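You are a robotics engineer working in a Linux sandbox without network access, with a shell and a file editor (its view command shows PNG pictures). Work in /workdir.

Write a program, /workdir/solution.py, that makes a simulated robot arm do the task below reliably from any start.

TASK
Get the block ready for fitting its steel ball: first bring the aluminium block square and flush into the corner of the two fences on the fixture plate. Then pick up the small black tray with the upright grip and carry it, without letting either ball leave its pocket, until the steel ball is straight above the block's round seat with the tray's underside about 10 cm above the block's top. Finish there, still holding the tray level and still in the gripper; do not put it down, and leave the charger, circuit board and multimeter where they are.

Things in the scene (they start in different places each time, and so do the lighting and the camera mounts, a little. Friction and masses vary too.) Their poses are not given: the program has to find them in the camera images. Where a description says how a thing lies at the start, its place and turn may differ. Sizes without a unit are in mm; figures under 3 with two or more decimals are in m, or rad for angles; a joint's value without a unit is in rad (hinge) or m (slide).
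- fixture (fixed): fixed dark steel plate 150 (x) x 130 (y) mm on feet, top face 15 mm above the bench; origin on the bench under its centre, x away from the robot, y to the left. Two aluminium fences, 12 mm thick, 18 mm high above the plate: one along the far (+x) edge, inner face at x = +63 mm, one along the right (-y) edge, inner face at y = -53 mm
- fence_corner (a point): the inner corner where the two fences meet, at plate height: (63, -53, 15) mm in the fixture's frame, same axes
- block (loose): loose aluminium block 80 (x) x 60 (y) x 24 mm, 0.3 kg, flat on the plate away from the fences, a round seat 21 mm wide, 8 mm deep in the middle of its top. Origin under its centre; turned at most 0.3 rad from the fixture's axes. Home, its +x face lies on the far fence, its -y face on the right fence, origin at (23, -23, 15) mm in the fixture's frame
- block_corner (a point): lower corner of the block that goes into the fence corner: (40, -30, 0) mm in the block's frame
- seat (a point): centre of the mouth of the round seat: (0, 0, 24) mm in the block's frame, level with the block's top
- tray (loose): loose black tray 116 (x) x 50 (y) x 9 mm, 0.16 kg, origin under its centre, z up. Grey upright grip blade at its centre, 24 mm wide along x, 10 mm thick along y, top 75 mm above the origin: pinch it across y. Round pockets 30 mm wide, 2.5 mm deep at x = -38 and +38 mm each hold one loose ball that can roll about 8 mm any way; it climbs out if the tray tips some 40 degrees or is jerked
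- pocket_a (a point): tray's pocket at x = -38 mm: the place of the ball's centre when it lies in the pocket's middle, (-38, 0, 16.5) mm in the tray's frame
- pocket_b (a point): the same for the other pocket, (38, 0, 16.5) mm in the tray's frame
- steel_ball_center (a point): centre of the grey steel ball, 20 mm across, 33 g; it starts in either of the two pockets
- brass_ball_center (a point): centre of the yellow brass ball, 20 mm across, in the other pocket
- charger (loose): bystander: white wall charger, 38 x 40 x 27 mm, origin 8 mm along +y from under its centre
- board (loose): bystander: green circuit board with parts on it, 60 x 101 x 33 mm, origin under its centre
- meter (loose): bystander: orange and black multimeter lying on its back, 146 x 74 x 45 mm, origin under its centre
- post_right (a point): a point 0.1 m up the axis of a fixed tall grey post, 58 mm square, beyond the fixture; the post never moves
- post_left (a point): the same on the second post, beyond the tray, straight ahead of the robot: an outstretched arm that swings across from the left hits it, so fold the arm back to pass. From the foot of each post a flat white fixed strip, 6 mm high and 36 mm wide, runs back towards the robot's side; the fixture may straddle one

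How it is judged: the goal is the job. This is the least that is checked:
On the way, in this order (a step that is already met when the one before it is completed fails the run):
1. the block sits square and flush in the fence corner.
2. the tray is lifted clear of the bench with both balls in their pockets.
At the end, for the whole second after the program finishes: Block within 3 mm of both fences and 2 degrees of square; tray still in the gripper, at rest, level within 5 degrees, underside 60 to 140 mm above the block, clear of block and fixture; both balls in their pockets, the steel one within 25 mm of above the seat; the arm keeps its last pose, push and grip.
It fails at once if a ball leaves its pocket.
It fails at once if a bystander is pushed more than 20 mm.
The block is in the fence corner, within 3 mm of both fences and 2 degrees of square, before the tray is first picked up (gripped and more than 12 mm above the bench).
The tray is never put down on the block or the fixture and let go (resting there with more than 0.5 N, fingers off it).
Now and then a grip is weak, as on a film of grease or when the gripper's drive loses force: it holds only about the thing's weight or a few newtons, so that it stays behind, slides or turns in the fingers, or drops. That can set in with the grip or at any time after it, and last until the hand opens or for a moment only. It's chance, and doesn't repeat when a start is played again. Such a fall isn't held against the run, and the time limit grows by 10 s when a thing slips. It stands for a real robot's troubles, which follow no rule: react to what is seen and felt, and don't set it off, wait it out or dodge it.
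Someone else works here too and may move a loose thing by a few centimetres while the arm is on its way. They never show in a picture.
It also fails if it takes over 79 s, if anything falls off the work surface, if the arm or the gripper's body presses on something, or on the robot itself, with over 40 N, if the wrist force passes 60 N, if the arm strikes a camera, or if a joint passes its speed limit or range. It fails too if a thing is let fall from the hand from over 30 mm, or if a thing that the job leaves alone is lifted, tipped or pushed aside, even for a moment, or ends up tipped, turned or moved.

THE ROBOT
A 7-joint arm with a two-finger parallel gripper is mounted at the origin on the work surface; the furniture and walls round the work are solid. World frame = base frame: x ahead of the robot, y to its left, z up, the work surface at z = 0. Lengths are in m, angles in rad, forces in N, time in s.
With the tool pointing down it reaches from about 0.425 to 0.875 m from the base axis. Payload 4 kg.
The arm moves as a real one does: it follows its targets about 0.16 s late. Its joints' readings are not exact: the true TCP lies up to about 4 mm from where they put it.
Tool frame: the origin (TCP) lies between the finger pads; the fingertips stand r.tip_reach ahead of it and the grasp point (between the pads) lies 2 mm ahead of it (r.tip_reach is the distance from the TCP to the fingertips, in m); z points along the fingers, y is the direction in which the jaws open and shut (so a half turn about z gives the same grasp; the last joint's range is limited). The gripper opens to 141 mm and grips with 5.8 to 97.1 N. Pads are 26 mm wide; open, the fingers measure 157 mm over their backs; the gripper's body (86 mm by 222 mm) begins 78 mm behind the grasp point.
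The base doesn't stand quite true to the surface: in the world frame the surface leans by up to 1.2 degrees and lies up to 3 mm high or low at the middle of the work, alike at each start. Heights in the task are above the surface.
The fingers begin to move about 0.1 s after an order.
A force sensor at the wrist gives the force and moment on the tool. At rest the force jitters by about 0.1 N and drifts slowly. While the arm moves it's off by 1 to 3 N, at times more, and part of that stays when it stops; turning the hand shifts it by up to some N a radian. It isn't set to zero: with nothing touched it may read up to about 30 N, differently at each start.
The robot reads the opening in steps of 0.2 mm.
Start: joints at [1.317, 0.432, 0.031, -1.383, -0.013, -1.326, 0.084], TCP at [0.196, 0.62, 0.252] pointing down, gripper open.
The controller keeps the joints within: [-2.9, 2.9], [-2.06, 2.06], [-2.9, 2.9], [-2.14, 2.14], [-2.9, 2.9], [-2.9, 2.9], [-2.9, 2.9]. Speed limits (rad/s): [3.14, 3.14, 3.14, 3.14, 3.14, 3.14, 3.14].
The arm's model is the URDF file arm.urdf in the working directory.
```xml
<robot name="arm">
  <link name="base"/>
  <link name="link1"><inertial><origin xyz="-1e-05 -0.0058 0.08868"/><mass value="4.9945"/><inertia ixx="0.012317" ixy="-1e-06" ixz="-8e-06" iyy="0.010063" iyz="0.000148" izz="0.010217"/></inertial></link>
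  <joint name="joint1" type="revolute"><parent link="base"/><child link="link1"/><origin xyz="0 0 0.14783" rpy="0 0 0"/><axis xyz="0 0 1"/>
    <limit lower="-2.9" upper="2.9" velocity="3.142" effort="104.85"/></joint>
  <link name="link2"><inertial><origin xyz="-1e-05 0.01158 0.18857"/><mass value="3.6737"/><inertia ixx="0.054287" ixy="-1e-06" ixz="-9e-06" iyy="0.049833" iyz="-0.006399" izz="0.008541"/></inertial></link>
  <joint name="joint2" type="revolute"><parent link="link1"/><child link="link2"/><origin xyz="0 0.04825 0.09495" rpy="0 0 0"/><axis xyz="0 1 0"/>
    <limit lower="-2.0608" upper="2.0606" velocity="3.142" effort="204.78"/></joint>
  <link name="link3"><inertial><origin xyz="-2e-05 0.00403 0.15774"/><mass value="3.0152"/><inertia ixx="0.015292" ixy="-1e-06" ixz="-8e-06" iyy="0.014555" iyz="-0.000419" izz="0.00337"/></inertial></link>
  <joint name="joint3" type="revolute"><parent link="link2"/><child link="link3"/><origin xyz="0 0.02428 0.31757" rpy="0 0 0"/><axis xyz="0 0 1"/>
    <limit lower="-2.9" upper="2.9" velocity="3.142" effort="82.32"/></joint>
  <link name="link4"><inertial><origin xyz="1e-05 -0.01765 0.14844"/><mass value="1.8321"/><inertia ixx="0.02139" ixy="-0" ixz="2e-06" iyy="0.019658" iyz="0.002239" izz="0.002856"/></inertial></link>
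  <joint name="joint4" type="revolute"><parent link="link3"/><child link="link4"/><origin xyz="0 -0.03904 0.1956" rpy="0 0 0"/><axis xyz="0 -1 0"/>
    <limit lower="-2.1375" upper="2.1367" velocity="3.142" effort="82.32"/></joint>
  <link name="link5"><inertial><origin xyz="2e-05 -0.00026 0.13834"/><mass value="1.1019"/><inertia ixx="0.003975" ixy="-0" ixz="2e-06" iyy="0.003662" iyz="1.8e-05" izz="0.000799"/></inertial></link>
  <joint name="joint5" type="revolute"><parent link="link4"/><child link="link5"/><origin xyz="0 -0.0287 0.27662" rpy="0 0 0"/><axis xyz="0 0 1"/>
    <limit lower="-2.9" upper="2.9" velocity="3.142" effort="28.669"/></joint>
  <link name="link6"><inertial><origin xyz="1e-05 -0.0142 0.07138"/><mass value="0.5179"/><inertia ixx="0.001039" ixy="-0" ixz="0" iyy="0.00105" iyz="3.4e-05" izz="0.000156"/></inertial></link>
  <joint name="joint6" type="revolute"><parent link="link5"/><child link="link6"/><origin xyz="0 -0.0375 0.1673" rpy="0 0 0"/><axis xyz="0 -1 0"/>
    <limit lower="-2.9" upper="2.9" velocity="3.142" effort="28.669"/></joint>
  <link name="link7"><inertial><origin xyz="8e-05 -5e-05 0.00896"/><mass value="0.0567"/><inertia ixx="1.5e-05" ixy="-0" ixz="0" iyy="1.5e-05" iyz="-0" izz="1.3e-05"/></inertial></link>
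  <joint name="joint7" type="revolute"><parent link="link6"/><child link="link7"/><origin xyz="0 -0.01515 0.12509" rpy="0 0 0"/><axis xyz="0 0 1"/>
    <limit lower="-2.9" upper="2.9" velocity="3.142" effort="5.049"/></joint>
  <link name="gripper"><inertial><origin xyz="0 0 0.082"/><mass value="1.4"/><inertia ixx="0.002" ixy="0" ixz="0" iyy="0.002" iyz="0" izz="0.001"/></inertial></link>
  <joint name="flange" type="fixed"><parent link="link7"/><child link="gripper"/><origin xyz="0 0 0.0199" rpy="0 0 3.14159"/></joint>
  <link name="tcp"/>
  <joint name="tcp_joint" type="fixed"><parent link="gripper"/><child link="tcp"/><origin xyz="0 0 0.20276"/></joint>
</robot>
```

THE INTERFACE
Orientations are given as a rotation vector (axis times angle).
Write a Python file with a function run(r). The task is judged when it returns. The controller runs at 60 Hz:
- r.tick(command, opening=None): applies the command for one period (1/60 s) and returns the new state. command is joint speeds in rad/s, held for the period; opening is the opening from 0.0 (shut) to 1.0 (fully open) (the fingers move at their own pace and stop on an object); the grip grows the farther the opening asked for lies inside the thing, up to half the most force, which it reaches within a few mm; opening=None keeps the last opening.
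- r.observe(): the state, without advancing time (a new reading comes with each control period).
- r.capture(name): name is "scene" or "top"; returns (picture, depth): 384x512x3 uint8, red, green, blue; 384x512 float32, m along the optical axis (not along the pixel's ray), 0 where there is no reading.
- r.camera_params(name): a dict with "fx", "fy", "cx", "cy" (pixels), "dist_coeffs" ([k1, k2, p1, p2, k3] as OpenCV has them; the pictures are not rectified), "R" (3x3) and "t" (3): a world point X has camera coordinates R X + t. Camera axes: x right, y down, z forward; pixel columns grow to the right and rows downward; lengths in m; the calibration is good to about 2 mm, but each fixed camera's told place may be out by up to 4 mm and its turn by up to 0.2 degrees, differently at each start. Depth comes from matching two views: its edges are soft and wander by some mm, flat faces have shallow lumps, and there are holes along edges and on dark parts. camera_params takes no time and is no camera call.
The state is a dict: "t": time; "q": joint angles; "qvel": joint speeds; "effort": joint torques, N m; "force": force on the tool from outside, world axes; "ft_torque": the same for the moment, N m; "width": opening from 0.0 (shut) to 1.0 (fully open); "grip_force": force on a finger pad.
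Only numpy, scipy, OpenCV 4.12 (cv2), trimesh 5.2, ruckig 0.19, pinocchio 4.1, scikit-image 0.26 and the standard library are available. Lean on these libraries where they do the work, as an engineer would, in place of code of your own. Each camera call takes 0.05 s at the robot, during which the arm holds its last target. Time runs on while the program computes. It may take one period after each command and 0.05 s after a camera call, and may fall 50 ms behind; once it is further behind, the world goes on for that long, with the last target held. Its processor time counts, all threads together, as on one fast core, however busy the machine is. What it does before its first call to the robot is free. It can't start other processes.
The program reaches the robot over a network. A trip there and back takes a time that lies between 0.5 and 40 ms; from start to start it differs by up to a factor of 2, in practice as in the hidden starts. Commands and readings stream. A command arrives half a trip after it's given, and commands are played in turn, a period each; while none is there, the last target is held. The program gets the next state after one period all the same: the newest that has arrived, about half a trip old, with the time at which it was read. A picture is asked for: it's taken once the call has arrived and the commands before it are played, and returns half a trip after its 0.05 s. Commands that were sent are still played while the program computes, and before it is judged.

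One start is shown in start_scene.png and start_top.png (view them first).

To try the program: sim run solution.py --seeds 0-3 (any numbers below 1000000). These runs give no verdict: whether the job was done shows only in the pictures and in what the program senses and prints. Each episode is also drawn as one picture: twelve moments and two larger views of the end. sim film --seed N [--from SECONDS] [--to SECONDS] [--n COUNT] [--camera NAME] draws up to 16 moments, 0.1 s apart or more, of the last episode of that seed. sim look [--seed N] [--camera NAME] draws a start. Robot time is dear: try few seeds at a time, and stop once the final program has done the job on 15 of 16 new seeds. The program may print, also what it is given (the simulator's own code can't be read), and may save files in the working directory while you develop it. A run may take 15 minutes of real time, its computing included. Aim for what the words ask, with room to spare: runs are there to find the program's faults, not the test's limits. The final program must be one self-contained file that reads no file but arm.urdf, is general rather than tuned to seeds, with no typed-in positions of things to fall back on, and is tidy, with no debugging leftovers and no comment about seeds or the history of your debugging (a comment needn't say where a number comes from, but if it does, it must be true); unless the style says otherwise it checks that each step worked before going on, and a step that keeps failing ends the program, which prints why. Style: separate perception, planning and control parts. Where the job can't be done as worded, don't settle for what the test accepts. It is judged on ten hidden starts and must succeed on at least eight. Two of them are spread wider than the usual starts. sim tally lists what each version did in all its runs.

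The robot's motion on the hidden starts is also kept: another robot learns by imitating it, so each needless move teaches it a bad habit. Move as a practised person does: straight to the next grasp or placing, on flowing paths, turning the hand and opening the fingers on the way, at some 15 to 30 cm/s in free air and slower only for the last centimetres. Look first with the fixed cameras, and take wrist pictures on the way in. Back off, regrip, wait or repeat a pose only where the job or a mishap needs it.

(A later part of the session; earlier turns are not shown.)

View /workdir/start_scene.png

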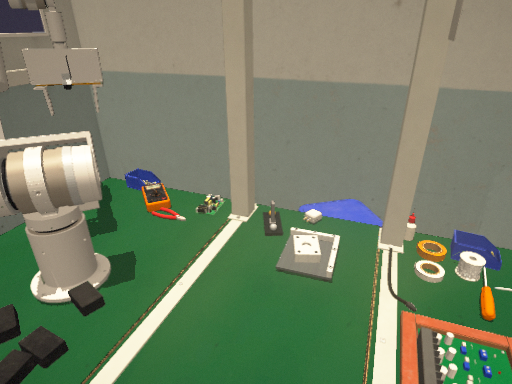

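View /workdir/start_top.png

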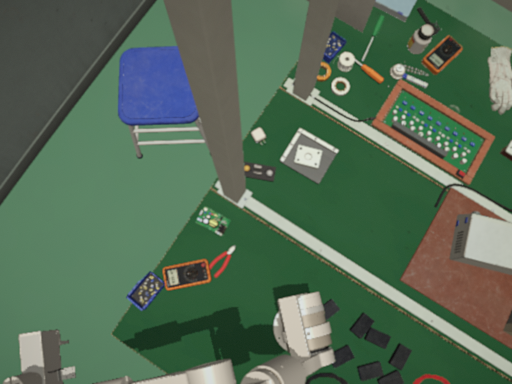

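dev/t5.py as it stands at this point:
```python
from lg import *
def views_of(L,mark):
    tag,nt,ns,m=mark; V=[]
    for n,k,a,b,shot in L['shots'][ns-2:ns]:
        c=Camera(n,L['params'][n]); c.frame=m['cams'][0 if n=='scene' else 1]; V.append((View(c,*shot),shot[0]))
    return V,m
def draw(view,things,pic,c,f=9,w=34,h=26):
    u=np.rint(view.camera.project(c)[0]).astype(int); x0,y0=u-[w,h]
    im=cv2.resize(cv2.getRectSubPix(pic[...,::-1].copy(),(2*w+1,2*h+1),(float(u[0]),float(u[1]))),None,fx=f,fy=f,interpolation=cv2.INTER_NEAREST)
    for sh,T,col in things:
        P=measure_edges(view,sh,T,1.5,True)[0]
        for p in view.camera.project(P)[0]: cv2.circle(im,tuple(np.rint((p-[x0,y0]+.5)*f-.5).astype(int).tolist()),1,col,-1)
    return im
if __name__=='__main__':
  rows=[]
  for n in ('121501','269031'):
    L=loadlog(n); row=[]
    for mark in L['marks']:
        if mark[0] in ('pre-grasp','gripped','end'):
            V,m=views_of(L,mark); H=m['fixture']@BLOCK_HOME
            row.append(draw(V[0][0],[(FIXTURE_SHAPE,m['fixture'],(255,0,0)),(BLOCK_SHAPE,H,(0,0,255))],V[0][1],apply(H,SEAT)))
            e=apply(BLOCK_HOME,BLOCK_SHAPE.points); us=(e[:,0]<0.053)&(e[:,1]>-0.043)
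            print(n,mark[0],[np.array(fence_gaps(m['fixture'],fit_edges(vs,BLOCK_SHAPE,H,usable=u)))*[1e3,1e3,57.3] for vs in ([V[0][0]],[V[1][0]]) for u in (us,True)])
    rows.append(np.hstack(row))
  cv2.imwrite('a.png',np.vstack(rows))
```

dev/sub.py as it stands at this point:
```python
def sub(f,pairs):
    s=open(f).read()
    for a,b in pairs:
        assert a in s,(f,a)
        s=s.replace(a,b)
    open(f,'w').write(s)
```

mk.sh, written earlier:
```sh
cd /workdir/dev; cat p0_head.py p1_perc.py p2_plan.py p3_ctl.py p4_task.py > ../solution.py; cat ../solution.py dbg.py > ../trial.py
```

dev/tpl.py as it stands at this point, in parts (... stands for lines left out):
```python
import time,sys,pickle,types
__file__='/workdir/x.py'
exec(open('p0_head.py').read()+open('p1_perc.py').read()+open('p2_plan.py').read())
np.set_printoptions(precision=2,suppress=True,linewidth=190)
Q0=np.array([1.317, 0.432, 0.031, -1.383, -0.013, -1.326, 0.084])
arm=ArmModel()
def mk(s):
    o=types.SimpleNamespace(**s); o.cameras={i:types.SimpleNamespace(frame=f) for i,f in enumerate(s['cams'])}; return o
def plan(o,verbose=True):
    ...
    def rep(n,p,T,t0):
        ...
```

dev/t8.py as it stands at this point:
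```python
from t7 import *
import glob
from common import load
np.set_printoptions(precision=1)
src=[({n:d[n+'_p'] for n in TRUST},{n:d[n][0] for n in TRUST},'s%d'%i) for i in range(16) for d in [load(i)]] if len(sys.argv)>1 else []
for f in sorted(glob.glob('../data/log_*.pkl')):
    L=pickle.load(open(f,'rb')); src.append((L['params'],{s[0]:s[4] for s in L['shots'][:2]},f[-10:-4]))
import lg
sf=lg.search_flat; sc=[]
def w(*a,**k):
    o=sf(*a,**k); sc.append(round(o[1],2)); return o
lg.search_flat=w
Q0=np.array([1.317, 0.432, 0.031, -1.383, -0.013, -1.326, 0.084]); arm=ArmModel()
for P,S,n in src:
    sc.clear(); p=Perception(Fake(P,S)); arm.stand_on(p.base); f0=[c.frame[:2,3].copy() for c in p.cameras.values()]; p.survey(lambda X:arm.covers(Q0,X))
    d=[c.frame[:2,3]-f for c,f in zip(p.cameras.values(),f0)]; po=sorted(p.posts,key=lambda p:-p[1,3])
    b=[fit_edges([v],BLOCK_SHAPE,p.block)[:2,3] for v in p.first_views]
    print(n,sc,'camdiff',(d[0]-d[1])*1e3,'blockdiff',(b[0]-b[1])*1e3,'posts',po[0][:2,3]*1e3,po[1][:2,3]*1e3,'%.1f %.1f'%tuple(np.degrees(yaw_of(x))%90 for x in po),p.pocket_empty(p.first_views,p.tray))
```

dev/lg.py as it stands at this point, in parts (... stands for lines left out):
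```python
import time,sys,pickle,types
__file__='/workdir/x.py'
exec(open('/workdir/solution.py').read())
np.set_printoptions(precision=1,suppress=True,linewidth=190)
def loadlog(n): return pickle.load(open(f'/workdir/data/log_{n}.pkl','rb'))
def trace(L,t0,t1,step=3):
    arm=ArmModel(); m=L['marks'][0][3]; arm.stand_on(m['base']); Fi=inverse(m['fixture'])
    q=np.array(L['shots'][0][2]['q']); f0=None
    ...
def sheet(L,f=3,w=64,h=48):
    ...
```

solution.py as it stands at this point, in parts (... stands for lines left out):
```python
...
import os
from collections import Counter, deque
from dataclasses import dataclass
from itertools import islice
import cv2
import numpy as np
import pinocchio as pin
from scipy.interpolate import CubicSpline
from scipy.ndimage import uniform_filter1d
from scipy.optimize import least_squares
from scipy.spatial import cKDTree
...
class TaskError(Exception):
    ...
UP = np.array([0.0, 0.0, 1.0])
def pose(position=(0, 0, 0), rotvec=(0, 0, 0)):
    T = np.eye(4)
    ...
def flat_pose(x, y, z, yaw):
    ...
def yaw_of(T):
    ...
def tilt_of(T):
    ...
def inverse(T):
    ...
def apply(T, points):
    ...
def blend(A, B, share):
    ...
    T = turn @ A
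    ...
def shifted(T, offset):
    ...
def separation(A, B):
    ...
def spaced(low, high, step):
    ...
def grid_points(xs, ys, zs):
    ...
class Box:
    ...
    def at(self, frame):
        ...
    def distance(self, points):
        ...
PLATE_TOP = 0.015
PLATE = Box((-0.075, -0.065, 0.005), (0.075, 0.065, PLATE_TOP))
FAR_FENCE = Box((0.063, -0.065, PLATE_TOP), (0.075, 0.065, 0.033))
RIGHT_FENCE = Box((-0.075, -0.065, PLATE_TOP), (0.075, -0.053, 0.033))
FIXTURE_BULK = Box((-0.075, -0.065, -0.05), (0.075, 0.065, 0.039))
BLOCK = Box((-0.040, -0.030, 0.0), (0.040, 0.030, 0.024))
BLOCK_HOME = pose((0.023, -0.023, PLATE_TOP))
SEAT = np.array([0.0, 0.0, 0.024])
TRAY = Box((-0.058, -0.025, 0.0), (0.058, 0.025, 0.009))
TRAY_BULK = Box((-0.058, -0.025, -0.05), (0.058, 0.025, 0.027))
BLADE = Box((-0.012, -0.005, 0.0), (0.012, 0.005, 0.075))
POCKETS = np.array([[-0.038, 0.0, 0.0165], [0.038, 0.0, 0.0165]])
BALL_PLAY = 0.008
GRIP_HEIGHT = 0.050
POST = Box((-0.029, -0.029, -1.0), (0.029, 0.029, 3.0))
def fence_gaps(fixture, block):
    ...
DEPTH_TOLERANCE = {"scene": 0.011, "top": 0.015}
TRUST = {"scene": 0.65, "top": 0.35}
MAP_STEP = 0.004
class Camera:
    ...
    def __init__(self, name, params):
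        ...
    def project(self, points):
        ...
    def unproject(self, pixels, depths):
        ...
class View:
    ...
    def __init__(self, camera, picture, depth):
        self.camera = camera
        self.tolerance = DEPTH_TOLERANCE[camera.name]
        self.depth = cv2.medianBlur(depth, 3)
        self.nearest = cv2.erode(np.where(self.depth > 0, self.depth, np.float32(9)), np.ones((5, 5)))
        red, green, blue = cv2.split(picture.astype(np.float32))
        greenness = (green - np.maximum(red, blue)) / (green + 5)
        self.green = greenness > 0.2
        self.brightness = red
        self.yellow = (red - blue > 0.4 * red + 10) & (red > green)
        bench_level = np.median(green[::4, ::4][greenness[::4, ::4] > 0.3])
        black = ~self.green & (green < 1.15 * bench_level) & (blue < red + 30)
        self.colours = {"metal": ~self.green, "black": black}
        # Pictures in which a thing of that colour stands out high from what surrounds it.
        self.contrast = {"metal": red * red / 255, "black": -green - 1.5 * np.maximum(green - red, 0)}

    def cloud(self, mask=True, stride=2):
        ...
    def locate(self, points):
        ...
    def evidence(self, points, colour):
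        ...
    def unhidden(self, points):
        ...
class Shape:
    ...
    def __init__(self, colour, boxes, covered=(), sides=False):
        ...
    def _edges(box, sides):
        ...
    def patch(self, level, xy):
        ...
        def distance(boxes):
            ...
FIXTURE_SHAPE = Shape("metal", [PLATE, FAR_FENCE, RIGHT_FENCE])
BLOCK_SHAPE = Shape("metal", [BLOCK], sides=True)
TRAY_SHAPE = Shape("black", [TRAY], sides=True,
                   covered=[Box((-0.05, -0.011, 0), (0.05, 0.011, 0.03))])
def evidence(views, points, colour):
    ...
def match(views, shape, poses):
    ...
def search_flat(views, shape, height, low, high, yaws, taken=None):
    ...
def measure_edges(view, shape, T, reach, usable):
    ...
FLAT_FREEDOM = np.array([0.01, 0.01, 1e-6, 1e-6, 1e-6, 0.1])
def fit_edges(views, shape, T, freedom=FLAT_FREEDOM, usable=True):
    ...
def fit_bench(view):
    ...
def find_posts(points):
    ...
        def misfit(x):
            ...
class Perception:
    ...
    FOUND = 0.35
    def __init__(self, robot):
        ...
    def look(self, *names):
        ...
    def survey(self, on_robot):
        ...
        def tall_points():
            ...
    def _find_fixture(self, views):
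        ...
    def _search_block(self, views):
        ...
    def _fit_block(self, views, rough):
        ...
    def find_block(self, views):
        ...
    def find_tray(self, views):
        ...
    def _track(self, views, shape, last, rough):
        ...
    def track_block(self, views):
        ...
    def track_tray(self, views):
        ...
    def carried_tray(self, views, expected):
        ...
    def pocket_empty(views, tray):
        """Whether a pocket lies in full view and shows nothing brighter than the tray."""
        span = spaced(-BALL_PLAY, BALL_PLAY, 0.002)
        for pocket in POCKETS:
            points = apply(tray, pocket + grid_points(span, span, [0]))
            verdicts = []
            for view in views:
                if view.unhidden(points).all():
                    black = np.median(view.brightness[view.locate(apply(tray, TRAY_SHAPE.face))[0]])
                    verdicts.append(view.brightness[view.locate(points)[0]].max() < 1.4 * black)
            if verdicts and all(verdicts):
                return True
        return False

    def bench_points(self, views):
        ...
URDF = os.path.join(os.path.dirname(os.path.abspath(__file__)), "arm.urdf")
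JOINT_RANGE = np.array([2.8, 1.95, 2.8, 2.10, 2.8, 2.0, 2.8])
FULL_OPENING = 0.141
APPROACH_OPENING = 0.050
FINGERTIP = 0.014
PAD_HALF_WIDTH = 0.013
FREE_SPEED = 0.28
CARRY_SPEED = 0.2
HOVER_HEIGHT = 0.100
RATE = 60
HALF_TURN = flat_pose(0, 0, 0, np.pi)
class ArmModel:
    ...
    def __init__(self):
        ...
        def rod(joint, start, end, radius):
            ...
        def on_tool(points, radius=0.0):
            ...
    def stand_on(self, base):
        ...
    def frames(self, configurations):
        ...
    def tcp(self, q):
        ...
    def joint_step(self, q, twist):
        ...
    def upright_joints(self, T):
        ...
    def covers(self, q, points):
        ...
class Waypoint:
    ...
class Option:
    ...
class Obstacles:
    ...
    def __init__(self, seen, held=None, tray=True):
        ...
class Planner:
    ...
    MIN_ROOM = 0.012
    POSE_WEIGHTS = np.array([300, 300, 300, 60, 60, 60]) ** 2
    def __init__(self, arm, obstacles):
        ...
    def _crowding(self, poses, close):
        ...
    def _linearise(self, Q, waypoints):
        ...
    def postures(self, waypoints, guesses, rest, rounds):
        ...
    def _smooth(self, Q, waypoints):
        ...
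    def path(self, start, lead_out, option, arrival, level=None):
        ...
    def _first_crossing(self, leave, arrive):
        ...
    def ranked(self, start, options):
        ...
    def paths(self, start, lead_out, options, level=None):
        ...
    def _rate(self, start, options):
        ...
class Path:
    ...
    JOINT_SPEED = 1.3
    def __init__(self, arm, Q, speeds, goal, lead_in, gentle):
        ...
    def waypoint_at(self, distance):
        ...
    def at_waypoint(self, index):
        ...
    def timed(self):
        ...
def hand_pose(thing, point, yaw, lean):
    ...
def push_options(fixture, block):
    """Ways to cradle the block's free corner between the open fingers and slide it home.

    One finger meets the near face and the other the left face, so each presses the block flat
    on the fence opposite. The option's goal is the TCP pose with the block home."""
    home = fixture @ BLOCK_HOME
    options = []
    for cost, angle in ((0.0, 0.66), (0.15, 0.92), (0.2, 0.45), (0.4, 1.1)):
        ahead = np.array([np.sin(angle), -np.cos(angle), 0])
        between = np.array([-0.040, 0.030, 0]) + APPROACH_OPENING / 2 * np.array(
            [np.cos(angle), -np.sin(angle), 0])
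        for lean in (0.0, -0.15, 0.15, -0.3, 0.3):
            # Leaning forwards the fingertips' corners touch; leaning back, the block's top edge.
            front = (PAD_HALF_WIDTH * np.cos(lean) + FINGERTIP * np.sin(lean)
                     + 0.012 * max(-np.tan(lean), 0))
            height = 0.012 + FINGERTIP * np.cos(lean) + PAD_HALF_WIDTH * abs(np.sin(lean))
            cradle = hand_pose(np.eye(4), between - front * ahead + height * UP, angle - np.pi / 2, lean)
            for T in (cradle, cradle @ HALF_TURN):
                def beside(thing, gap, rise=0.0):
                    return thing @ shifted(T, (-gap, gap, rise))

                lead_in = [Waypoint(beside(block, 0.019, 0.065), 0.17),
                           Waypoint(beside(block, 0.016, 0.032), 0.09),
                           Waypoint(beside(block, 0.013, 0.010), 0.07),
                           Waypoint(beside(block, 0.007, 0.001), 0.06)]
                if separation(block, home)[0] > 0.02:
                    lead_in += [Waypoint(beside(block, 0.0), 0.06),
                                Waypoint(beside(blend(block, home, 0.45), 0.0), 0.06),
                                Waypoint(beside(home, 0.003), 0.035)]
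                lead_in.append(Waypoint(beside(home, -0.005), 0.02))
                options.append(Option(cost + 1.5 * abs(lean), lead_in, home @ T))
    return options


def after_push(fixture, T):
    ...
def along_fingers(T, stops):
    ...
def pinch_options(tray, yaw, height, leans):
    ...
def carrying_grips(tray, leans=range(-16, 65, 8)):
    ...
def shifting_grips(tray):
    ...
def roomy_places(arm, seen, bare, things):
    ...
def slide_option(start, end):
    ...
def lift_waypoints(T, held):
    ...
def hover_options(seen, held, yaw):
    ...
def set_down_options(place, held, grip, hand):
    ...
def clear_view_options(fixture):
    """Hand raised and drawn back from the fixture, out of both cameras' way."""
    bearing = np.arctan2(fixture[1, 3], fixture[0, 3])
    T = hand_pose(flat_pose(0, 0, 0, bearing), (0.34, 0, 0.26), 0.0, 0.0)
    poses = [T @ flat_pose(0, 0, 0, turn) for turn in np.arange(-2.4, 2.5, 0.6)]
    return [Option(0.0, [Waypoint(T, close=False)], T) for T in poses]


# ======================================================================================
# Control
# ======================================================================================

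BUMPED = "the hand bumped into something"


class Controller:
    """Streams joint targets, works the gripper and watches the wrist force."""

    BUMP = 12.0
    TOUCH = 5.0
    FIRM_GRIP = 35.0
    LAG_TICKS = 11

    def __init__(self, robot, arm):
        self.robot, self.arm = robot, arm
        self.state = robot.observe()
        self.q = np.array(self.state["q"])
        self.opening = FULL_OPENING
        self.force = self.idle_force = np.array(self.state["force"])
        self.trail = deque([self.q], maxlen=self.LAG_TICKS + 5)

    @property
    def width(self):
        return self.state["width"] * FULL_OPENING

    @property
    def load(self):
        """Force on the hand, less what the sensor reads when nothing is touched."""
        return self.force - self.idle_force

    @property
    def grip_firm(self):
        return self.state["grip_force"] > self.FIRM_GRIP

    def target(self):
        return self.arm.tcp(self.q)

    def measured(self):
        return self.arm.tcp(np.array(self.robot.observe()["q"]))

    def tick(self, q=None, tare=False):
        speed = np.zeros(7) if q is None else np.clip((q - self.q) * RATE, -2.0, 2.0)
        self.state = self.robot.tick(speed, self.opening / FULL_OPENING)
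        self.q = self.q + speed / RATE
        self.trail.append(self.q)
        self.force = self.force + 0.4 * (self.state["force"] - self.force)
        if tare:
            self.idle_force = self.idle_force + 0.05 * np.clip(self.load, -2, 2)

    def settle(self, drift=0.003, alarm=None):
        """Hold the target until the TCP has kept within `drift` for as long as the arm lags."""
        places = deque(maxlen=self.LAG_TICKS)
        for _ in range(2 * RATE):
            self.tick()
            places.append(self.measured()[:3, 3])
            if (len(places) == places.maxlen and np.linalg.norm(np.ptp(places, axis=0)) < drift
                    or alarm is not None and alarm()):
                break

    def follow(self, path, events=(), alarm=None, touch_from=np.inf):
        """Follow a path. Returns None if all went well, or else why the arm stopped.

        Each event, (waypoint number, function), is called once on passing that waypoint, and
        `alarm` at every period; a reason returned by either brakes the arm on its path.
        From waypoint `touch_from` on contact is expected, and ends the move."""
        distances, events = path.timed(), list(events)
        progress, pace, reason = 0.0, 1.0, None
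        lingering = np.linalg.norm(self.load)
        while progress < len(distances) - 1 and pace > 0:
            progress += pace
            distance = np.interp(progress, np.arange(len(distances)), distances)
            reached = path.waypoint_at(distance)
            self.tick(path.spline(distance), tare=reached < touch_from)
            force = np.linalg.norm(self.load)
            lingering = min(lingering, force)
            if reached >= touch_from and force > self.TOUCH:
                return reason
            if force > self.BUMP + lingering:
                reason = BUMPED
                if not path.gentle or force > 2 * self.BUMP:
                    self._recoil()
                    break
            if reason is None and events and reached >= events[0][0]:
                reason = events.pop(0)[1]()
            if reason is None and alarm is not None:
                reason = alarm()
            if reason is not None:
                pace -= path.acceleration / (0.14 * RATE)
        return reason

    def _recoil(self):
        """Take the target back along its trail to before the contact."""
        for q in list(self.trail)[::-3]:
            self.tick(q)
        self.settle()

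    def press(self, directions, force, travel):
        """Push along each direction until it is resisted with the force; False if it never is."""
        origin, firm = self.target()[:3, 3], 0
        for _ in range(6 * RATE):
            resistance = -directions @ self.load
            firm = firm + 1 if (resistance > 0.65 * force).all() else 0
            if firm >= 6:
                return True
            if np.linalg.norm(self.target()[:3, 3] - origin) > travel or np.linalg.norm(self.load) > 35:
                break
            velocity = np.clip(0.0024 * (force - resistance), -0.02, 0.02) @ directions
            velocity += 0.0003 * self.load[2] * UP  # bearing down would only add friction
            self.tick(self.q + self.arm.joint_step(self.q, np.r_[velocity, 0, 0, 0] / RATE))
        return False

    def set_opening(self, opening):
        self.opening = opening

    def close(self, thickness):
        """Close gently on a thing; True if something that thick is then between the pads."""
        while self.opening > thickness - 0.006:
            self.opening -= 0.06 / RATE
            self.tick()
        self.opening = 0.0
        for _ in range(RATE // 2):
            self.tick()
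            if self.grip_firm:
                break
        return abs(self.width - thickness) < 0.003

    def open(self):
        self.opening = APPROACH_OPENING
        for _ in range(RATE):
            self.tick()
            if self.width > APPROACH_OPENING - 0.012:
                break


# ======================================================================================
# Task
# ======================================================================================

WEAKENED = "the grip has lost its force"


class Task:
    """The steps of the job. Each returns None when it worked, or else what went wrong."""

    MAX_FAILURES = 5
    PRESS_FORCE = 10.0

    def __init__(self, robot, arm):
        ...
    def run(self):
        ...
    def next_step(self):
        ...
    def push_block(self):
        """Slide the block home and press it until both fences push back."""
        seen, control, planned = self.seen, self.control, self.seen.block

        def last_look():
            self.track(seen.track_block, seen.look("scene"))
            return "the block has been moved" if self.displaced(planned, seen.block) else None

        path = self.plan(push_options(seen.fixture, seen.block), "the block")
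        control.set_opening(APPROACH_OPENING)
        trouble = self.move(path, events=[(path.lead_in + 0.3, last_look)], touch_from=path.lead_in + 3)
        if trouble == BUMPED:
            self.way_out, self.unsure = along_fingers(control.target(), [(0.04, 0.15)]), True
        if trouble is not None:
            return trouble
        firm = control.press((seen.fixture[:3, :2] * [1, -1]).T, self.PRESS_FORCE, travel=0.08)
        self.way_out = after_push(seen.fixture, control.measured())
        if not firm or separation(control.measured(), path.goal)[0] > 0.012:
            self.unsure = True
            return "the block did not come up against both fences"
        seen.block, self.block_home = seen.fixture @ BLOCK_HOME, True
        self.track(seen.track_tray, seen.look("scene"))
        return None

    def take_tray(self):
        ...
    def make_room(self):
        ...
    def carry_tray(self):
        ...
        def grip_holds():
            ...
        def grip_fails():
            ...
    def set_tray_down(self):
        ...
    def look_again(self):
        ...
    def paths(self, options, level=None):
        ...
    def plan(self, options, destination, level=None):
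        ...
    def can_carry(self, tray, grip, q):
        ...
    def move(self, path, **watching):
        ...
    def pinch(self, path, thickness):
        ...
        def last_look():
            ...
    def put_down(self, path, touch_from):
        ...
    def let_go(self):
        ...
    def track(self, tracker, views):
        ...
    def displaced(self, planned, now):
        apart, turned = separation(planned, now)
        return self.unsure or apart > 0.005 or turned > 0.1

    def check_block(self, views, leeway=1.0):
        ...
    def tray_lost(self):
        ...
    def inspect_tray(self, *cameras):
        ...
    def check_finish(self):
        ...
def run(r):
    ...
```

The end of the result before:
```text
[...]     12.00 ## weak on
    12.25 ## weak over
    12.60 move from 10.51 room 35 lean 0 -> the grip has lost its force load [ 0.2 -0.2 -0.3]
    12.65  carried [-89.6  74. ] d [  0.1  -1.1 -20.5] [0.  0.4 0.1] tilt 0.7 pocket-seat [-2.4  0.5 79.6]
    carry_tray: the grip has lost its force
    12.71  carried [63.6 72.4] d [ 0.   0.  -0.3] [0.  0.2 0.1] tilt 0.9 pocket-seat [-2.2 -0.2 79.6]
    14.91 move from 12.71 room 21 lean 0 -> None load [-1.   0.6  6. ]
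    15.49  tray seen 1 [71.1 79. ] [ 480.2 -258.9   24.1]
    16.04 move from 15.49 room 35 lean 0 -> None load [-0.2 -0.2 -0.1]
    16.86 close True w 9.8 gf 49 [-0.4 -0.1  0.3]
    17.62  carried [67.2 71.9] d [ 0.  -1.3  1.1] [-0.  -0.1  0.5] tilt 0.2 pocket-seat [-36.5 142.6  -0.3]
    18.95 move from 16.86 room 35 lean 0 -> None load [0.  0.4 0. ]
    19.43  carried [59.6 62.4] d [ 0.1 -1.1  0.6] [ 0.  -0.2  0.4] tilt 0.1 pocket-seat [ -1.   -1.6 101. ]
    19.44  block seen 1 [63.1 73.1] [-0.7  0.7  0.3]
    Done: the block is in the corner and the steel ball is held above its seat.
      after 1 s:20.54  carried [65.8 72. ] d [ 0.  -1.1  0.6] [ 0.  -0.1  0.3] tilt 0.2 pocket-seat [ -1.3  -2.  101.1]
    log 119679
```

```bash
cd /workdir; cat > dev/brief.py <<'E'
import sys,re
txt=open(sys.argv[1]).read()
for b in re.split(r'\n(?=seed \d+:)',txt):
    L=[l for l in b.split('\n') if 'drawn' not in l]
    odd=any(re.match(r'\s+[a-z_]+: ',l) and 'printed' not in l for l in L) or 'Done' not in b or re.search('hidden 2|lost|unseen',b)
    if odd: print('\n'.join(l[:175] for l in L))
    else:
        g=lambda k:[l.strip() for l in L if k in l][-1]
        print(L[0][:24],re.search(r"'wrist_N': [\d.]+",b)[0],'room',min(map(int,re.findall(r'room (\d+)',b))),'lean',re.findall(r'lean (\d+)',b)[-1],g('press')[6:],'| blk',g(' block seen').split('] ')[-1],'|',g('after 1 s').split(') ')[-1].split('tilt')[-1],g('log '))
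E
sim run trial.py --seeds 20-31 > dev/r1.txt; python dev/brief.py dev/r1.txt
```

```text
seed 20: ran (15.51 s, 0 'wrist_N': 15.54 room 23 lean 16 ress True [ 7.2 11. ] Fz 6.4 meas [-6.4  5.8 41.1] | blk [-3.8  1.3 -0.6] |  0.3 pocket-seat [  0.2  -4.3 100.6] log 249819
seed 21: ran (15.99 s, 0 'wrist_N': 17.29 room 21 lean 32 ress True [7.8 9.7] Fz 8.0 meas [-6.6  1.6 41.5] | blk [ 0.3  0.6 -0.6] |  0.2 pocket-seat [-1.4 -2.  99.7] log 156998
seed 22: ran (14.91 s, 0 'wrist_N': 17.74 room 24 lean 0 ress True [ 8.2 11.1] Fz 10.2 meas [-6.   2.1 41.5] | blk [-1.1 -0.2  0.1] |  0.0 pocket-seat [ -0.5  -2.  100.2] log 195946
seed 23: ran (14.17 s, 0 'wrist_N': 18.32 room 35 lean 0 ress True [ 8.2 10.8] Fz 10.1 meas [-6.8  2.6 41.3] | blk [-0.7  1.6  0.7] |  1.0 pocket-seat [-1.1 -2.2 99.9] log 160299
seed 24: ran (19.13 s, 0.68 s of it while the program computed)
  peaks (forces smoothed over 0.04 s; joint_speed as a share of its limit): {'wrist_N': 15.93, 'joint_speed': 0.35}
  printed:
     0.38 survey fx [ 421.  -317.7   19.7] gaps [44.7 34.   6.3] tray [ 420.8 -181.    12.7] steel -0.038 post [ 94.4 159.6]
     4.40  block seen 1 [88.  88.5] [44.4 34.2  6.4]
     6.58 move from  0.47 room 35 lean 0 -> None load [-3.8  2.9  1.8]
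     6.87 press True [ 7.2 10. ] Fz 8.2 meas [-6.6  0.5 41.2]
     6.92  tray seen 1 [58.2 66.8] [ 420.8 -180.7   12.9]
     8.36  tray seen 1 [58.3 66.7] [ 421.6 -180.1   12.2]
     8.36  block seen 1 [67.5 67.3] [2.8 6.2 3.6]
     8.54 move from  7.03 room 35 lean 8 -> the block is not flush in the corner load [-0.4  0.1 -0.4]
    take_tray: the block is not flush in the corner
     9.59  block seen 1 [55.5 62.1] [2.9 6.4 4. ]
    10.94 move from  8.62 room 35 lean 0 -> None load [-3.6  3.6  1. ]
    11.29 press True [7.5 7.8] Fz 3.6 meas [-5.  -1.7 40.1]
    11.34  tray seen 1 [56.  67.2] [ 421.2 -180.6   12.9]
    12.77  tray seen 1 [61.1 66.8] [ 421.5 -180.2   12.4]
    12.77  block seen 1 [58.4 65.3] [-0.6  1.7  0.6]
    13.57 move from 11.43 room 35 lean 8 -> None load [-0.1 -0.2 -0.8]
    14.05 close True w 9.8 gf 49 [-0.1 -0.5  1. ]
    14.81  carried [57.1 57.1] d [-0.   2.8  2.3] [-0.   0.1  0.7] tilt 0.4 pocket-seat [-69.8 145.5   0.8]
    16.12 move from 14.05 room 35 lean 8 -> None load [-0.4 -0.4  0. ]
    16.65  carried [50.1 50.1] d [-0.1  3.4  0.8] [-0.   0.1  0.7] tilt 0.3 pocket-seat [ -2.3   2.8 101.3]
    16.67  block seen 1 [57.7 64.8] [-1.   0.4  0. ]
    Done: the block is in the corner and the steel ball is held above its seat.
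      after 1 s:17.77  carried [62.1 62.1] d [-0.1  3.5  0.7] [-0.   0.2  0.7] tilt 0.4 pocket-seat [ -2.6   2.3 101.3]
    log 256719
seed 25: ran (15.97 s, 0 'wrist_N': 15.17 room 21 lean 0 ress True [ 6.6 11. ] Fz 6.1 meas [-5.6  4.7 41.5] | blk [ 0.1  0.4 -0.1] |  0.7 pocket-seat [ -0.7  -1.4 101.8] log 194063
seed 26: ran (21.92 s, 1.11 s of it while the program computed)
  peaks (forces smoothed over 0.04 s; joint_speed as a share of its limit): {'wrist_N': 13.58, 'joint_speed': 0.43}
  printed:
     0.37 survey fx [ 417.4 -354.8   34. ] gaps [ 31.1  38.4 -11.4] tray [ 500.8 -125.9   23.5] steel 0.038 post [ 25.4 120. ]
     4.50  block seen 1 [85.8 90.2] [ 31.2  38.4 -11.9]
     6.55 move from  0.47 room 35 lean 0 -> None load [-3.4  3.1  3.5]
     7.17 press True [8.1 8.8] Fz 4.1 meas [-5.  -0.2 41.3]
     7.22  tray seen 1 [53.8 66.3] [ 501.  -125.7   23.6]
    take_tray: the hand has no room where the tray stands
     9.79  tray seen 1 [61.4 73.2] [ 500.2 -125.8   23.9]
     9.79  block seen 1 [57.7 60.2] [-0.5  1.5  1. ]
    10.59 move from  7.92 room 28 lean 8 -> None load [-0.2  0.5 -0.3]
    11.07 close True w 23.8 gf 49 [-0.3  0.5  0.3]
    12.46 move from 11.07 room 28 lean 8 -> None load [-1.2 -0.5  5.3]
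    14.78  tray seen 1 [70.  81.7] [ 505.7 -188.1   24.2]
    14.78  block seen 1 [57.7 68.7] [-0.6  1.5  1. ]
    15.58 move from 12.97 room 29 lean 0 -> None load [-0.1 -0.   0.1]
    16.07 close True w 9.8 gf 49 [ 0.  -0.4 -0.5]
    16.82  carried [60.9 60.9] d [-0.   3.2 -1.6] [0.  0.2 0.7] tilt 0.4 pocket-seat [ 89.8 191.2  -3.3]
    18.43 move from 16.07 room 32 lean 0 -> None load [0.1 0.1 0. ]
    19.44  carried [70.8 70.8] d [-0.2  2.2 -0.7] [0.  0.4 0.8] tilt 0.7 pocket-seat [-3.1  2.1 99.4]
    19.46  block seen 1 [55.1 75. ] [-0.7  1.   0.8]
    Done: the block is in the corner and the steel ball is held above its seat.
      after 1 s:20.56  carried [76.5 76.5] d [-0.2  2.1 -0.6] [0.  0.4 0.7] tilt 0.6 pocket-seat [-3.1  1.9 99.5]
    log 095355
seed 27: ran (17.65 s, 0.72 s of it while the program computed)
  peaks (forces smoothed over 0.04 s; joint_speed as a share of its limit): {'wrist_N': 16.9, 'joint_speed': 0.43}
  printed:
     0.41 survey fx [ 502.  -319.8   30.8] gaps [49.6 42.   5.1] tray [ 466.5 -128.4   48.4] steel 0.038 post [99.1 66.9]
     4.53  block seen 1 [74.9 80.5] [49.2 41.8  4.9]
     6.76 move from  0.51 room 35 lean 0 -> None load [-4.9  1.5  1.3]
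     7.09 press True [ 7.1 12.7] Fz 9.4 meas [-8.   3.4 41.2]
     7.15  tray seen 1 [87.4 85.4] [ 467.4 -128.    48.4]
     8.99  tray seen 1 [80.  86.9] [ 463.8 -132.    48.6]
     8.99  block seen 1 [68.9 79.7] [-1.   0.8  0.3]
     9.18 move from  7.28 room 35 lean 16 -> the tray has been moved load [-0.2  0.3 -0.2]
    take_tray: the tray has been moved
     9.69  tray seen 1 [89. 89.] [ 467.5 -128.1   48.7]
     9.69  block seen 1 [66.7 76.6] [-1.   0.9  0.4]
     9.88 move from  9.24 room 35 lean 16 -> the tray has been moved load [-0.8 -1.3 -0.5]
    take_tray: the tray has been moved
    10.40  tray seen 1 [83.5 93.1] [ 467.5 -128.    48.7]
    10.40  block seen 1 [66.7 76.7] [-1.1  0.8  0.4]
    11.20 move from  9.96 room 35 lean 16 -> None load [-0.3  0.1 -0.1]
    11.68 close True w 9.8 gf 49 [-0.8  0.2  0. ]
    12.43  carried [42.1 46.6] d [ 0.  -3.9  0.6] [0.  0.4 0.2] tilt 0.7 pocket-seat [-40.9 225.5  -1.5]
    14.13 move from 11.68 room 26 lean 16 -> None load [ 0.2  0.1 -0.1]
    15.18  carried [65.4 67. ] d [-0.3 -3.7  0.2] [0.  0.6 0.1] tilt 0.8 pocket-seat [ 0.5 -2.7 99.7]
    15.19  block seen 1 [64.7 74.8] [-1.3  0.4  0. ]
    Done: the block is in the corner and the steel ball is held above its seat.
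      after 1 s:16.30  carried [69.6 70.9] d [-0.2 -3.7  0.2] [ 0.   0.5 -0. ] tilt 0.8 pocket-seat [ 0.7 -2.9 99.8]
    log 227838
seed 28: ran (16.32 s, 0 'wrist_N': 16.81 room 20 lean 16 ress True [ 7.8 10.9] Fz 9.7 meas [-7.2  0.4 40.9] | blk [-0.8  1.2  0.5] |  0.2 pocket-seat [ -0.1  -0.6 100.7] log 190396
seed 29: ran (15.74 s, 0.6 s of it while the program computed)
  peaks (forces smoothed over 0.04 s; joint_speed as a share of its limit): {'wrist_N': 17.09, 'joint_speed': 0.4}
  printed:
     0.50 survey fx [ 391.8 -336.6   24.6] gaps [45.4 24.  -4.3] tray [ 470.3 -164.3   43. ] steel 0.038 post [112.8 102.7]
     4.60  block seen 1 [85.9 88.3] [45.  23.8 -4.1]
     6.52 move from  0.60 room 35 lean 0 -> None load [-3.9  3.   2.9]
     6.83 press True [ 7.  11.2] Fz 10.9 meas [-7.4  5.  41.2]
     6.89  tray seen 1 [28.5 39.8] [ 471.4 -163.6   42.8]
     8.58  tray seen 1 [66.6 76.6] [ 471.1 -163.4   43.4]
     8.58  block seen 1 [58.6 64.5] [-1.1  1.3  0.3]
     9.37 move from  7.00 room 33 lean 8 -> None load [ 0.   0.4 -0.3]
     9.85 close True w 9.8 gf 49 [-0.7  0.8  0.9]
    10.61  carried [37.5 46.3] d [ 0.  -4.9 -1.1] [-0.   0.   0.4] tilt 0.3 pocket-seat [ 78.4 207.7  -2.7]
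    12.31 move from  9.85 room 29 lean 8 -> None load [-0.1 -0.  -0.2]
    13.32  carried [37.1 40.1] d [-0.3 -4.9 -0.8] [-0.   0.3  0.2] tilt 0.5 pocket-seat [ 1.2 -3.7 99.3]
    Stopped: a ball has left its pocket
      after 1 s:14.44  carried [50.4 56. ] d [-0.3 -4.9 -0.8] [-0.   0.3  0.2] tilt 0.5 pocket-seat [ 1.1 -3.8 99.3]
    log 306632
seed 30: ran (15.58 s, 0.54 s of it while the program computed)
  peaks (forces smoothed over 0.04 s; joint_speed as a share of its limit): {'wrist_N': 17.63, 'joint_speed': 0.43}
  printed:
     0.38 survey fx [ 424.8 -271.    31.5] gaps [ 32.7  46.8 -13.6] tray [ 454.1 -115.2   33.1] steel -0.038 post [82.  74.1]
     4.19  block seen 1 [84.9 91.7] [ 32.4  47.1 -13.7]
     6.28 move from  0.47 room 35 lean 0 -> None load [-3.7  2.6  2.9]
     6.69 press True [ 6.6 12.1] Fz 9.5 meas [-6.1  3.3 41.2]
     6.75  tray seen 1 [57.1 63.4] [ 455.  -114.7   33.5]
     8.36  tray seen 1 [66.3 78.7] [ 454.8 -114.8   33.3]
     8.36  block seen 1 [71.4 72.6] [-1.7  1.4  0.1]
     9.16 move from  6.87 room 30 lean 16 -> None load [-0.4 -0.2  0. ]
     9.66 close True w 9.8 gf 49 [-0.5  0.1  1.7]
    10.19 move from  9.66 room 19 lean 16 -> the grip has lost its force load [-0.2 -0.1 -0.8]
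    10.25  carried [53.8 76.9] d [-0.1 -1.6 -3.6] [-0.  -2.9 -0.9] tilt 2.4 pocket-seat [-37.  141.3 -33.7]
    carry_tray: the grip has lost its force
    10.88  carried [42.1 68.2] d [ 0.  -2.5 -1. ] [0.  0.  0.3] tilt 0.2 pocket-seat [-32.9 142.2  -3.6]
    12.13 move from 10.31 room 18 lean 16 -> None load [ 0.2 -0.3 -0. ]
    13.15  carried [49.6 63.7] d [-0.1 -2.3 -1. ] [-0.  -0.3  0.4] tilt 0.1 pocket-seat [-0.6 -2.3 99.2]
    13.17  block seen 1 [56.  56.7] [-1.1  1.3 -1.1]
    Done: the block is in the corner and the steel ball is held above its seat.
      after 1 s:14.28  carried [62.6 69.2] d [-0.1 -2.4 -1. ] [-0.  -0.3  0.1] tilt 0.1 pocket-seat [-0.4 -2.8 99.3]
    log 333053
seed 31: ran (17.02 s, 0 'wrist_N': 15.96 room 30 lean 40 ress True [7.8 9.9] Fz 5.6 meas [-5.9  1.9 41.5] | blk [-1.1  0.5  0.4] |  0.5 pocket-seat [ -0.7  -0.8 100. ] log 197065
```

```bash
cd /workdir/dev; python lg.py 256719 5.6 7.7 4 | cut -c1-150; cat > t11.py <<'E'
from t5 import *
def view(L,mark,which=None):
    tag,nt,ns,m=mark
    k=max(i for i in range(ns) if L['shots'][i][0]==(which or 'scene')); nm,_,a,b,shot=L['shots'][k]
    c=Camera(nm,L['params'][nm]); c.frame=m['cams'][nm=='top']; return View(c,*shot),shot[0],m
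def show(n,tag,i,which=None):
    L=loadlog(n); v,pic,m=view(L,[x for x in L['marks'] if x[0]==tag][i],which)
    sh,T={'block':(BLOCK_SHAPE,m['block']),'tray':(TRAY_SHAPE,m['tray']),'carried':(TRAY_SHAPE,m.get('got'))}[tag]
    return draw(v,[(sh,T,(0,0,255))],pic,T[:3,3]+[0,0,.02],f=7)
if __name__=='__main__':
  cv2.imwrite('a.png',np.vstack([np.hstack([show('256719','block',1),show('256719','block',3),show('227838','tray',1),show('227838','tray',2)]),
  np.hstack([show('306632','carried',1),show('306632','carried',1,'top'),show('306632','carried',2),show('249819','block',-1)])]))
E
python t11.py
```

View /workdir/dev/a.png

```text
5.60 cmd [-31.3  17.4  41. ] meas [-41.7  21.3  41.5] F [0. 0. 0.] M [0. 0. 0.] o 50.0 w 50.1 gf 0.3
5.67 cmd [-27.9  15.7  41. ] meas [-38.   19.4  41.5] F [0.3 0.3 0.7] M [-1.7 -0.  -1.3] o 50.0 w 50.1 gf 0.3
5.73 cmd [-24.7  14.2  41. ] meas [-34.1  17.8  41.5] F [-0.2 -0.2  1.4] M [-1.6  2.3 -1.7] o 50.0 w 50.1 gf 0.3
5.80 cmd [-21.6  12.8  41. ] meas [-30.1  16.4  41.4] F [0.6 0.3 0.8] M [-2.9  2.7 -2.2] o 50.0 w 50.1 gf 0.4
5.87 cmd [-18.7  11.4  41. ] meas [-26.2  15.2  41.3] F [0.6 0.9 1.1] M [-2.3 -0.5 -2.2] o 50.0 w 50.1 gf 0.5
5.93 cmd [-16.1  10.1  41. ] meas [-22.8  13.9  41.3] F [-0.2  0.9  1.6] M [ 2.  -1.5 -0.3] o 50.0 w 50.1 gf 0.5
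6.00 cmd [-13.7   8.7  41. ] meas [-20.2  12.4  41.3] F [-0. -0.  1.] M [ 2.7 -0.4  0.8] o 50.0 w 50.1 gf 0.5
6.07 cmd [-11.5   7.3  41. ] meas [-17.8  11.   41.4] F [-0.2  0.2  0.9] M [ 2.2 -2.4 -1.4] o 50.0 w 50.1 gf 0.5
6.13 cmd [-9.5  6.  41. ] meas [-15.5   9.5  41.4] F [-0.5 -0.3  0.6] M [ 3.2 -2.1  1.5] o 50.0 w 50.1 gf 0.5
6.20 cmd [-7.8  4.6 41. ] meas [-13.4   8.1  41.4] F [-0.3 -0.1  0.3] M [ 2.3 -4.3 -0.7] o 50.0 w 50.1 gf 0.5
6.27 cmd [-6.2  3.2 41. ] meas [-11.5   6.6  41.4] F [0.4 0.1 0.7] M [ 3.8 -6.4 -0.3] o 50.0 w 50.1 gf 0.4
6.33 cmd [-4.8  1.8 41. ] meas [-9.9  5.1 41.5] F [ 0.   0.1 -0.5] M [ 2.9 -9.   0.7] o 50.0 w 50.1 gf 0.4
6.40 cmd [-3.5  0.5 41. ] meas [-8.6  3.6 41.6] F [ 0.3  0.2 -0.2] M [ 1.7 -7.  -0.4] o 50.0 w 50.1 gf 0.4
6.47 cmd [-2.4 -0.7 41. ] meas [-7.9  2.6 41.6] F [-2.2  1.1  0.2] M [19.1 42.6 -7.7] o 50.0 w 50.1 gf 1.3
6.53 cmd [-1.4 -1.7 41. ] meas [-7.8  1.5 41.5] F [-0.8  3.1  1.2] M [74.7 19.7 -3.3] o 50.0 w 50.1 gf 1.9
6.60 cmd [-0.5 -2.6 41. ] meas [-7.3  1.3 41.4] F [-3.9  4.9  3.3] M [104.   99.5 -16.8] o 50.0 w 50.1 gf 2.9
6.67 cmd [ 0.4 -3.4 41.1] meas [-7.1  1.  41.3] F [-4.2  7.1  5.6] M [151.7  92.7 -13.2] o 50.0 w 50.1 gf 3.9
6.73 cmd [ 1.2 -3.9 41.2] meas [-6.9  0.8 41.3] F [-5.7  8.2  6.9] M [176.7 123.6 -17.2] o 50.0 w 50.1 gf 4.7
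6.80 cmd [ 1.8 -4.2 41.3] meas [-6.7  0.6 41.2] F [-6.1  9.6  7.9] M [206.5 133.8 -19.5] o 50.0 w 50.1 gf 5.6
6.87 cmd [ 2.3 -4.3 41.5] meas [-6.6  0.5 41.2] F [-6.8 10.3  9. ] M [228.8 152.6 -21. ] o 50.0 w 50.1 gf 5.9
7.09 cmd [ 2.  -4.  41.4] meas [-6.3  0.3 41.2] F [-6.8 10.8  8.7] M [236.6 161.3 -24. ] o 50.0 w 50.1 gf 6.3
7.16 cmd [ 0.2 -2.9 41.1] meas [-6.4  0.3 41.1] F [-6.9 10.7  8.5] M [234.7 157.3 -23.7] o 50.0 w 50.1 gf 6.2
7.22 cmd [-3.7 -0.4 40.7] meas [-6.3  0.3 41.2] F [-6.7 10.3  8.4] M [227.2 153.6 -22.7] o 50.0 w 50.1 gf 6.1
7.29 cmd [-8.7  3.1 41.2] meas [-6.4  0.4 41.2] F [-5.1  9.3  4.4] M [208.9 118.5 -22.6] o 50.0 w 50.1 gf 5.3
7.36 cmd [-12.7   6.4  44.6] meas [-6.8  0.5 41.5] F [-0.7  2.5 -1.6] M [56.2 21.7 -9. ] o 50.0 w 50.1 gf 1.4
7.42 cmd [-15.4   9.2  52.4] meas [-7.6  0.5 42.2] F [ 1.   0.2 -0.4] M [ -4.1 -21.3  -0.7] o 50.0 w 50.1 gf 0.1
7.49 cmd [-17.5  11.1  63.9] meas [-9.5  2.4 45.2] F [ 1.  -0.7 -1.2] M [-11.8 -25.3   0.1] o 50.0 w 50.1 gf 0.0
7.56 cmd [-19.7  11.9  76.8] meas [-13.5   6.1  52.3] F [ 0.5 -0.9  0. ] M [ -6.7 -14.1  -0.2] o 50.0 w 50.1 gf 0.0
7.62 cmd [-20.7  13.8  89. ] meas [-16.9   9.   62.2] F [ 0.8 -0.4  1.3] M [-13.2 -19.9  -1.7] o 50.0 w 50.1 gf 0.0
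7.69 cmd [-19.2  19.7 100. ] meas [-20.3  12.6  73. ] F [ 0.1  0.2 -0.2] M [ -6.9 -13.6  -2.1] o 50.0 w 50.1 gf 0.0
```

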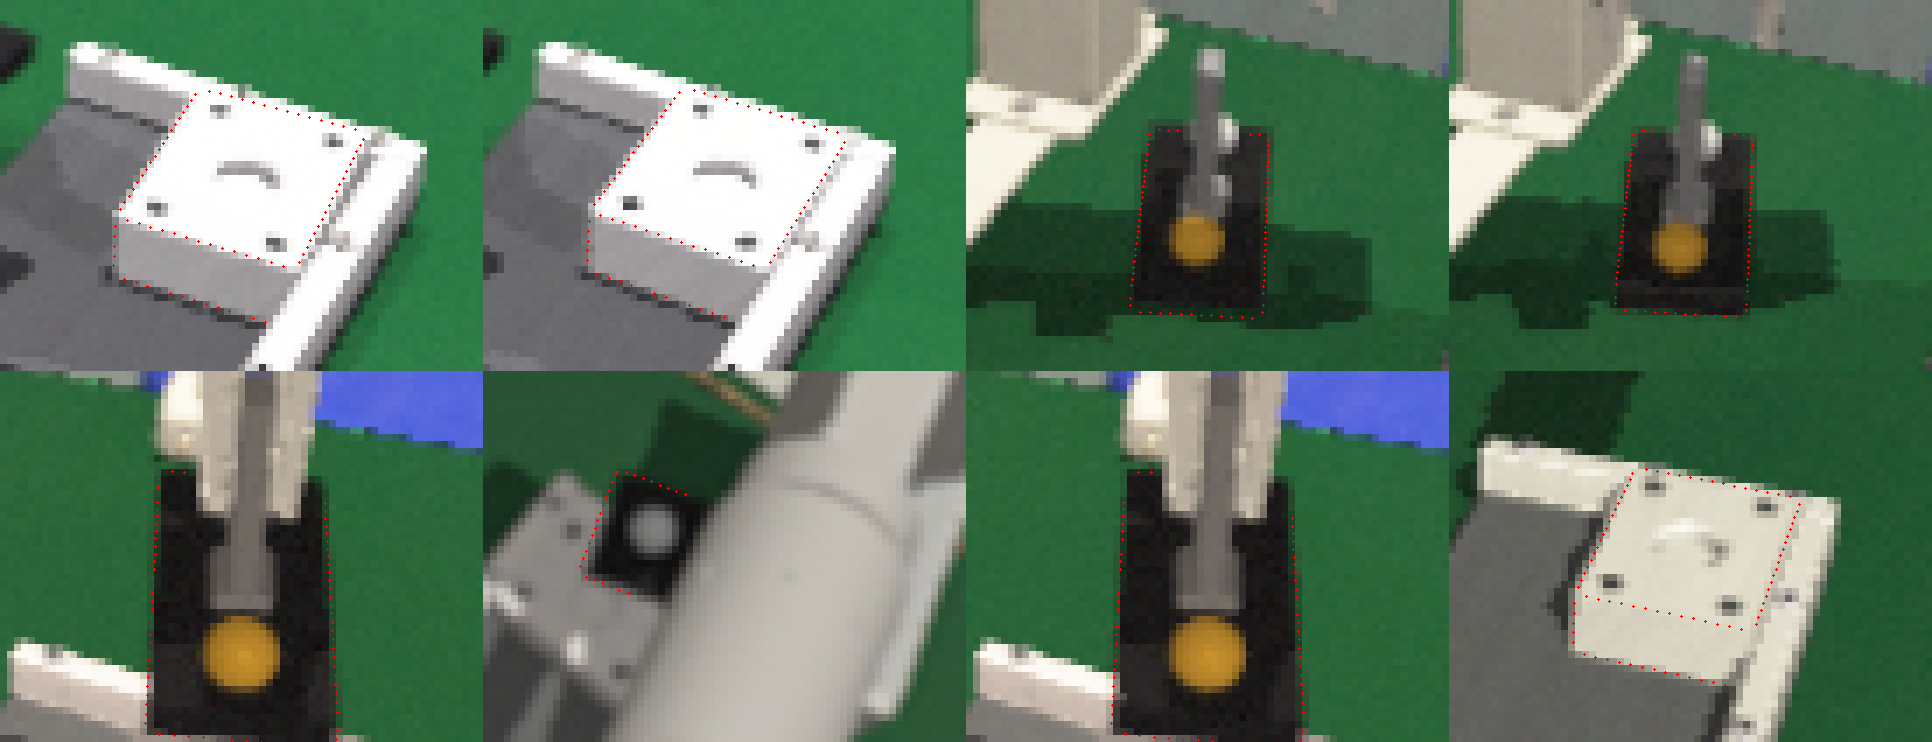

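```bash
cd /workdir/dev; cp ../solution.py old.py; python - <<'E'
from sub import sub
sub('p1_perc.py',[
('''        self.contrast = {"metal": red * red / 255, "black": -green - 1.5 * np.maximum(green - red, 0)}''',
'''        not_black = np.maximum((green - np.maximum(red, blue)) / (green + 20) / 0.35,
                               np.maximum(green, blue) / bench_level - 0.6)
        self.contrast = {"metal": red * red / 255, "black": -80 * np.clip(not_black, 0, 1)}'''),
("black = np.median(view.brightness[view.locate(apply(tray, TRAY_SHAPE.face))[0]])","black = np.percentile(view.brightness[view.locate(apply(tray, TRAY_SHAPE.face))[0]], 10)"),
("< 1.4 * black","< 1.3 * black + 15"),
])
sub('p2_plan.py',[
('''    on the fence opposite. The option's goal is the TCP pose with the block home."""''','''    on the fence opposite. The path ends at the right fence, a little short of the far one: meeting
    both at once can wedge the block askew. The option's goal is the TCP pose with the block home."""'''),
('''    home = fixture @ BLOCK_HOME
    options = []''','''    home = fixture @ BLOCK_HOME
    near_fence, on_fence = home @ pose((-0.012, 0.003, 0)), home @ pose((-0.008, -0.005, 0))
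    options = []'''),
("if separation(block, home)[0] > 0.02:","if (inverse(home) @ block)[1, 3] > 0.012:"),
("blend(block, home, 0.45)","blend(block, near_fence, 0.5)"),
("Waypoint(beside(home, 0.003), 0.035)","Waypoint(beside(near_fence, 0.0), 0.04)"),
("Waypoint(beside(home, -0.005), 0.02)","Waypoint(beside(on_fence, 0.0), 0.025)"),
])
sub('p3_ctl.py',[
('''    def press(self, directions, force, travel):
        """Push along each direction until it is resisted with the force; False if it never is."""''','''    def press(self, directions, forces, ticks):
        """Push along each direction until it is resisted with about its force for some control
        periods; False if that never happens."""
        directions, forces = np.array(directions), np.array(forces)'''),
("0.65 * force)","0.65 * forces)"),("firm >= 6","firm >= ticks"),("> travel or","> 0.07 or"),
("0.0024 * (force - resistance), -0.02, 0.02","0.003 * (forces - resistance), -0.025, 0.025"),
])
sub('p4_task.py',[
("        firm = control.press((seen.fixture[:3, :2] * [1, -1]).T, self.PRESS_FORCE, travel=0.08)\n",
"""        far, right = seen.fixture[:3, 0], -seen.fixture[:3, 1]
        firm = control.press([right], [7.0], ticks=2) and control.press([far, right], [11.0, 7.0], ticks=6)
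"""),
("    PRESS_FORCE = 10.0\n",""),
("apart > 0.005 or","apart > 0.007 or"),
])
E
sh mk.sh; cat > t12.py <<'E'
import sys,glob,pickle,numpy as np
np.set_printoptions(precision=1,suppress=True,linewidth=170)
Ls=[pickle.load(open(f,'rb')) for f in sorted(glob.glob('../data/log_*.pkl'))]
for f in ('old.py','../solution.py'):
    G={'__file__':'/workdir/x.py','__name__':'__main__'}; exec(open(f).read(),G); globals().update({k:v for k,v in G.items() if not k.startswith('__')})
    E=[];C=[];emp=0;cnt=0
    for L in Ls:
        if not L['marks'] or L['marks'][0][0]!='survey': continue
        m0=L['marks'][0][3]
        def view(k):
            nm,_,a,b,shot=L['shots'][k]; c=Camera(nm,L['params'][nm]); c.frame=m0['cams'][nm=='top']; return View(c,*shot)
        T0=fit_edges([view(0),view(1)],TRAY_SHAPE,m0['tray']); emp+=Perception.pocket_empty([view(0),view(1)],T0)
        p=Perception.__new__(Perception); p.fixture=m0['fixture']
        for tag,nt,ns,m in [x for x in L['marks'] if x[0]=='tray'][:2]:
            k=max(i for i in range(ns) if L['shots'][i][0]=='scene'); p.tray=T0
            if p.track_tray([view(k)])=='seen': d=inverse(T0)@p.tray; E.append([*d[:2,3]*1e3,57.3*yaw_of(d)])
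        for tag,nt,ns,m in [x for x in L['marks'] if x[0]=='carried' and x[3]['n']==2]:
            V=[view(ns-2),view(ns-1)]; T=p.carried_tray(V,m['expected']); cnt+=1
            if T is None: print('unseen'); continue
            emp+=p.pocket_empty(V,T); d=inverse(m['expected'])@T; C.append([*d[:3,3]*1e3,*pin.log3(d[:3,:3])*57.3])
    E=np.array(E);C=np.array(C); print(f,len(E),'mean',E.mean(0),'std',E.std(0),'max',np.abs(E).max(0),'| carried',C.mean(0),C.std(0),np.abs(C).max(0),'empty',emp,cnt)
L=pickle.load(open('../data/log_255203.pkl','rb')); m0=L['marks'][0][3]
V=[view(len(L['shots'])-2),view(len(L['shots'])-1)]
T,s=search_flat(V,TRAY_SHAPE,0.024,m0['fixture'][:2,3]-.15,m0['fixture'][:2,3]+.15,np.arange(0,1.5,.1)); print('emptied tray seen as empty:',s,Perception.pocket_empty(V,T))
E
OMP_NUM_THREADS=1 python t12.py
```

```text
old.py 42 mean [0.4 0.1 0.1] std [0.9 0.3 0.3] max [4.6 0.8 1.1] | carried [-0.1 -1.6  0.4 -0.   0.1  0.3] [0.8 2.1 1.2 0.  0.4 0.4] [3.9 4.9 4.2 0.  1.4 1. ] empty 2 46
../solution.py 42 mean [0.7 0.3 0.1] std [0.6 0.4 0.3] max [2.3 1.2 0.9] | carried [-0.  -1.5  0.4 -0.   0.4  0.4] [0.8 2.1 1.3 0.  0.6 0.6] [3.9 5.  4.1 0.1 1.6 1.4] empty 0 46
emptied tray seen as empty: 0.7677796483039856 True
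```

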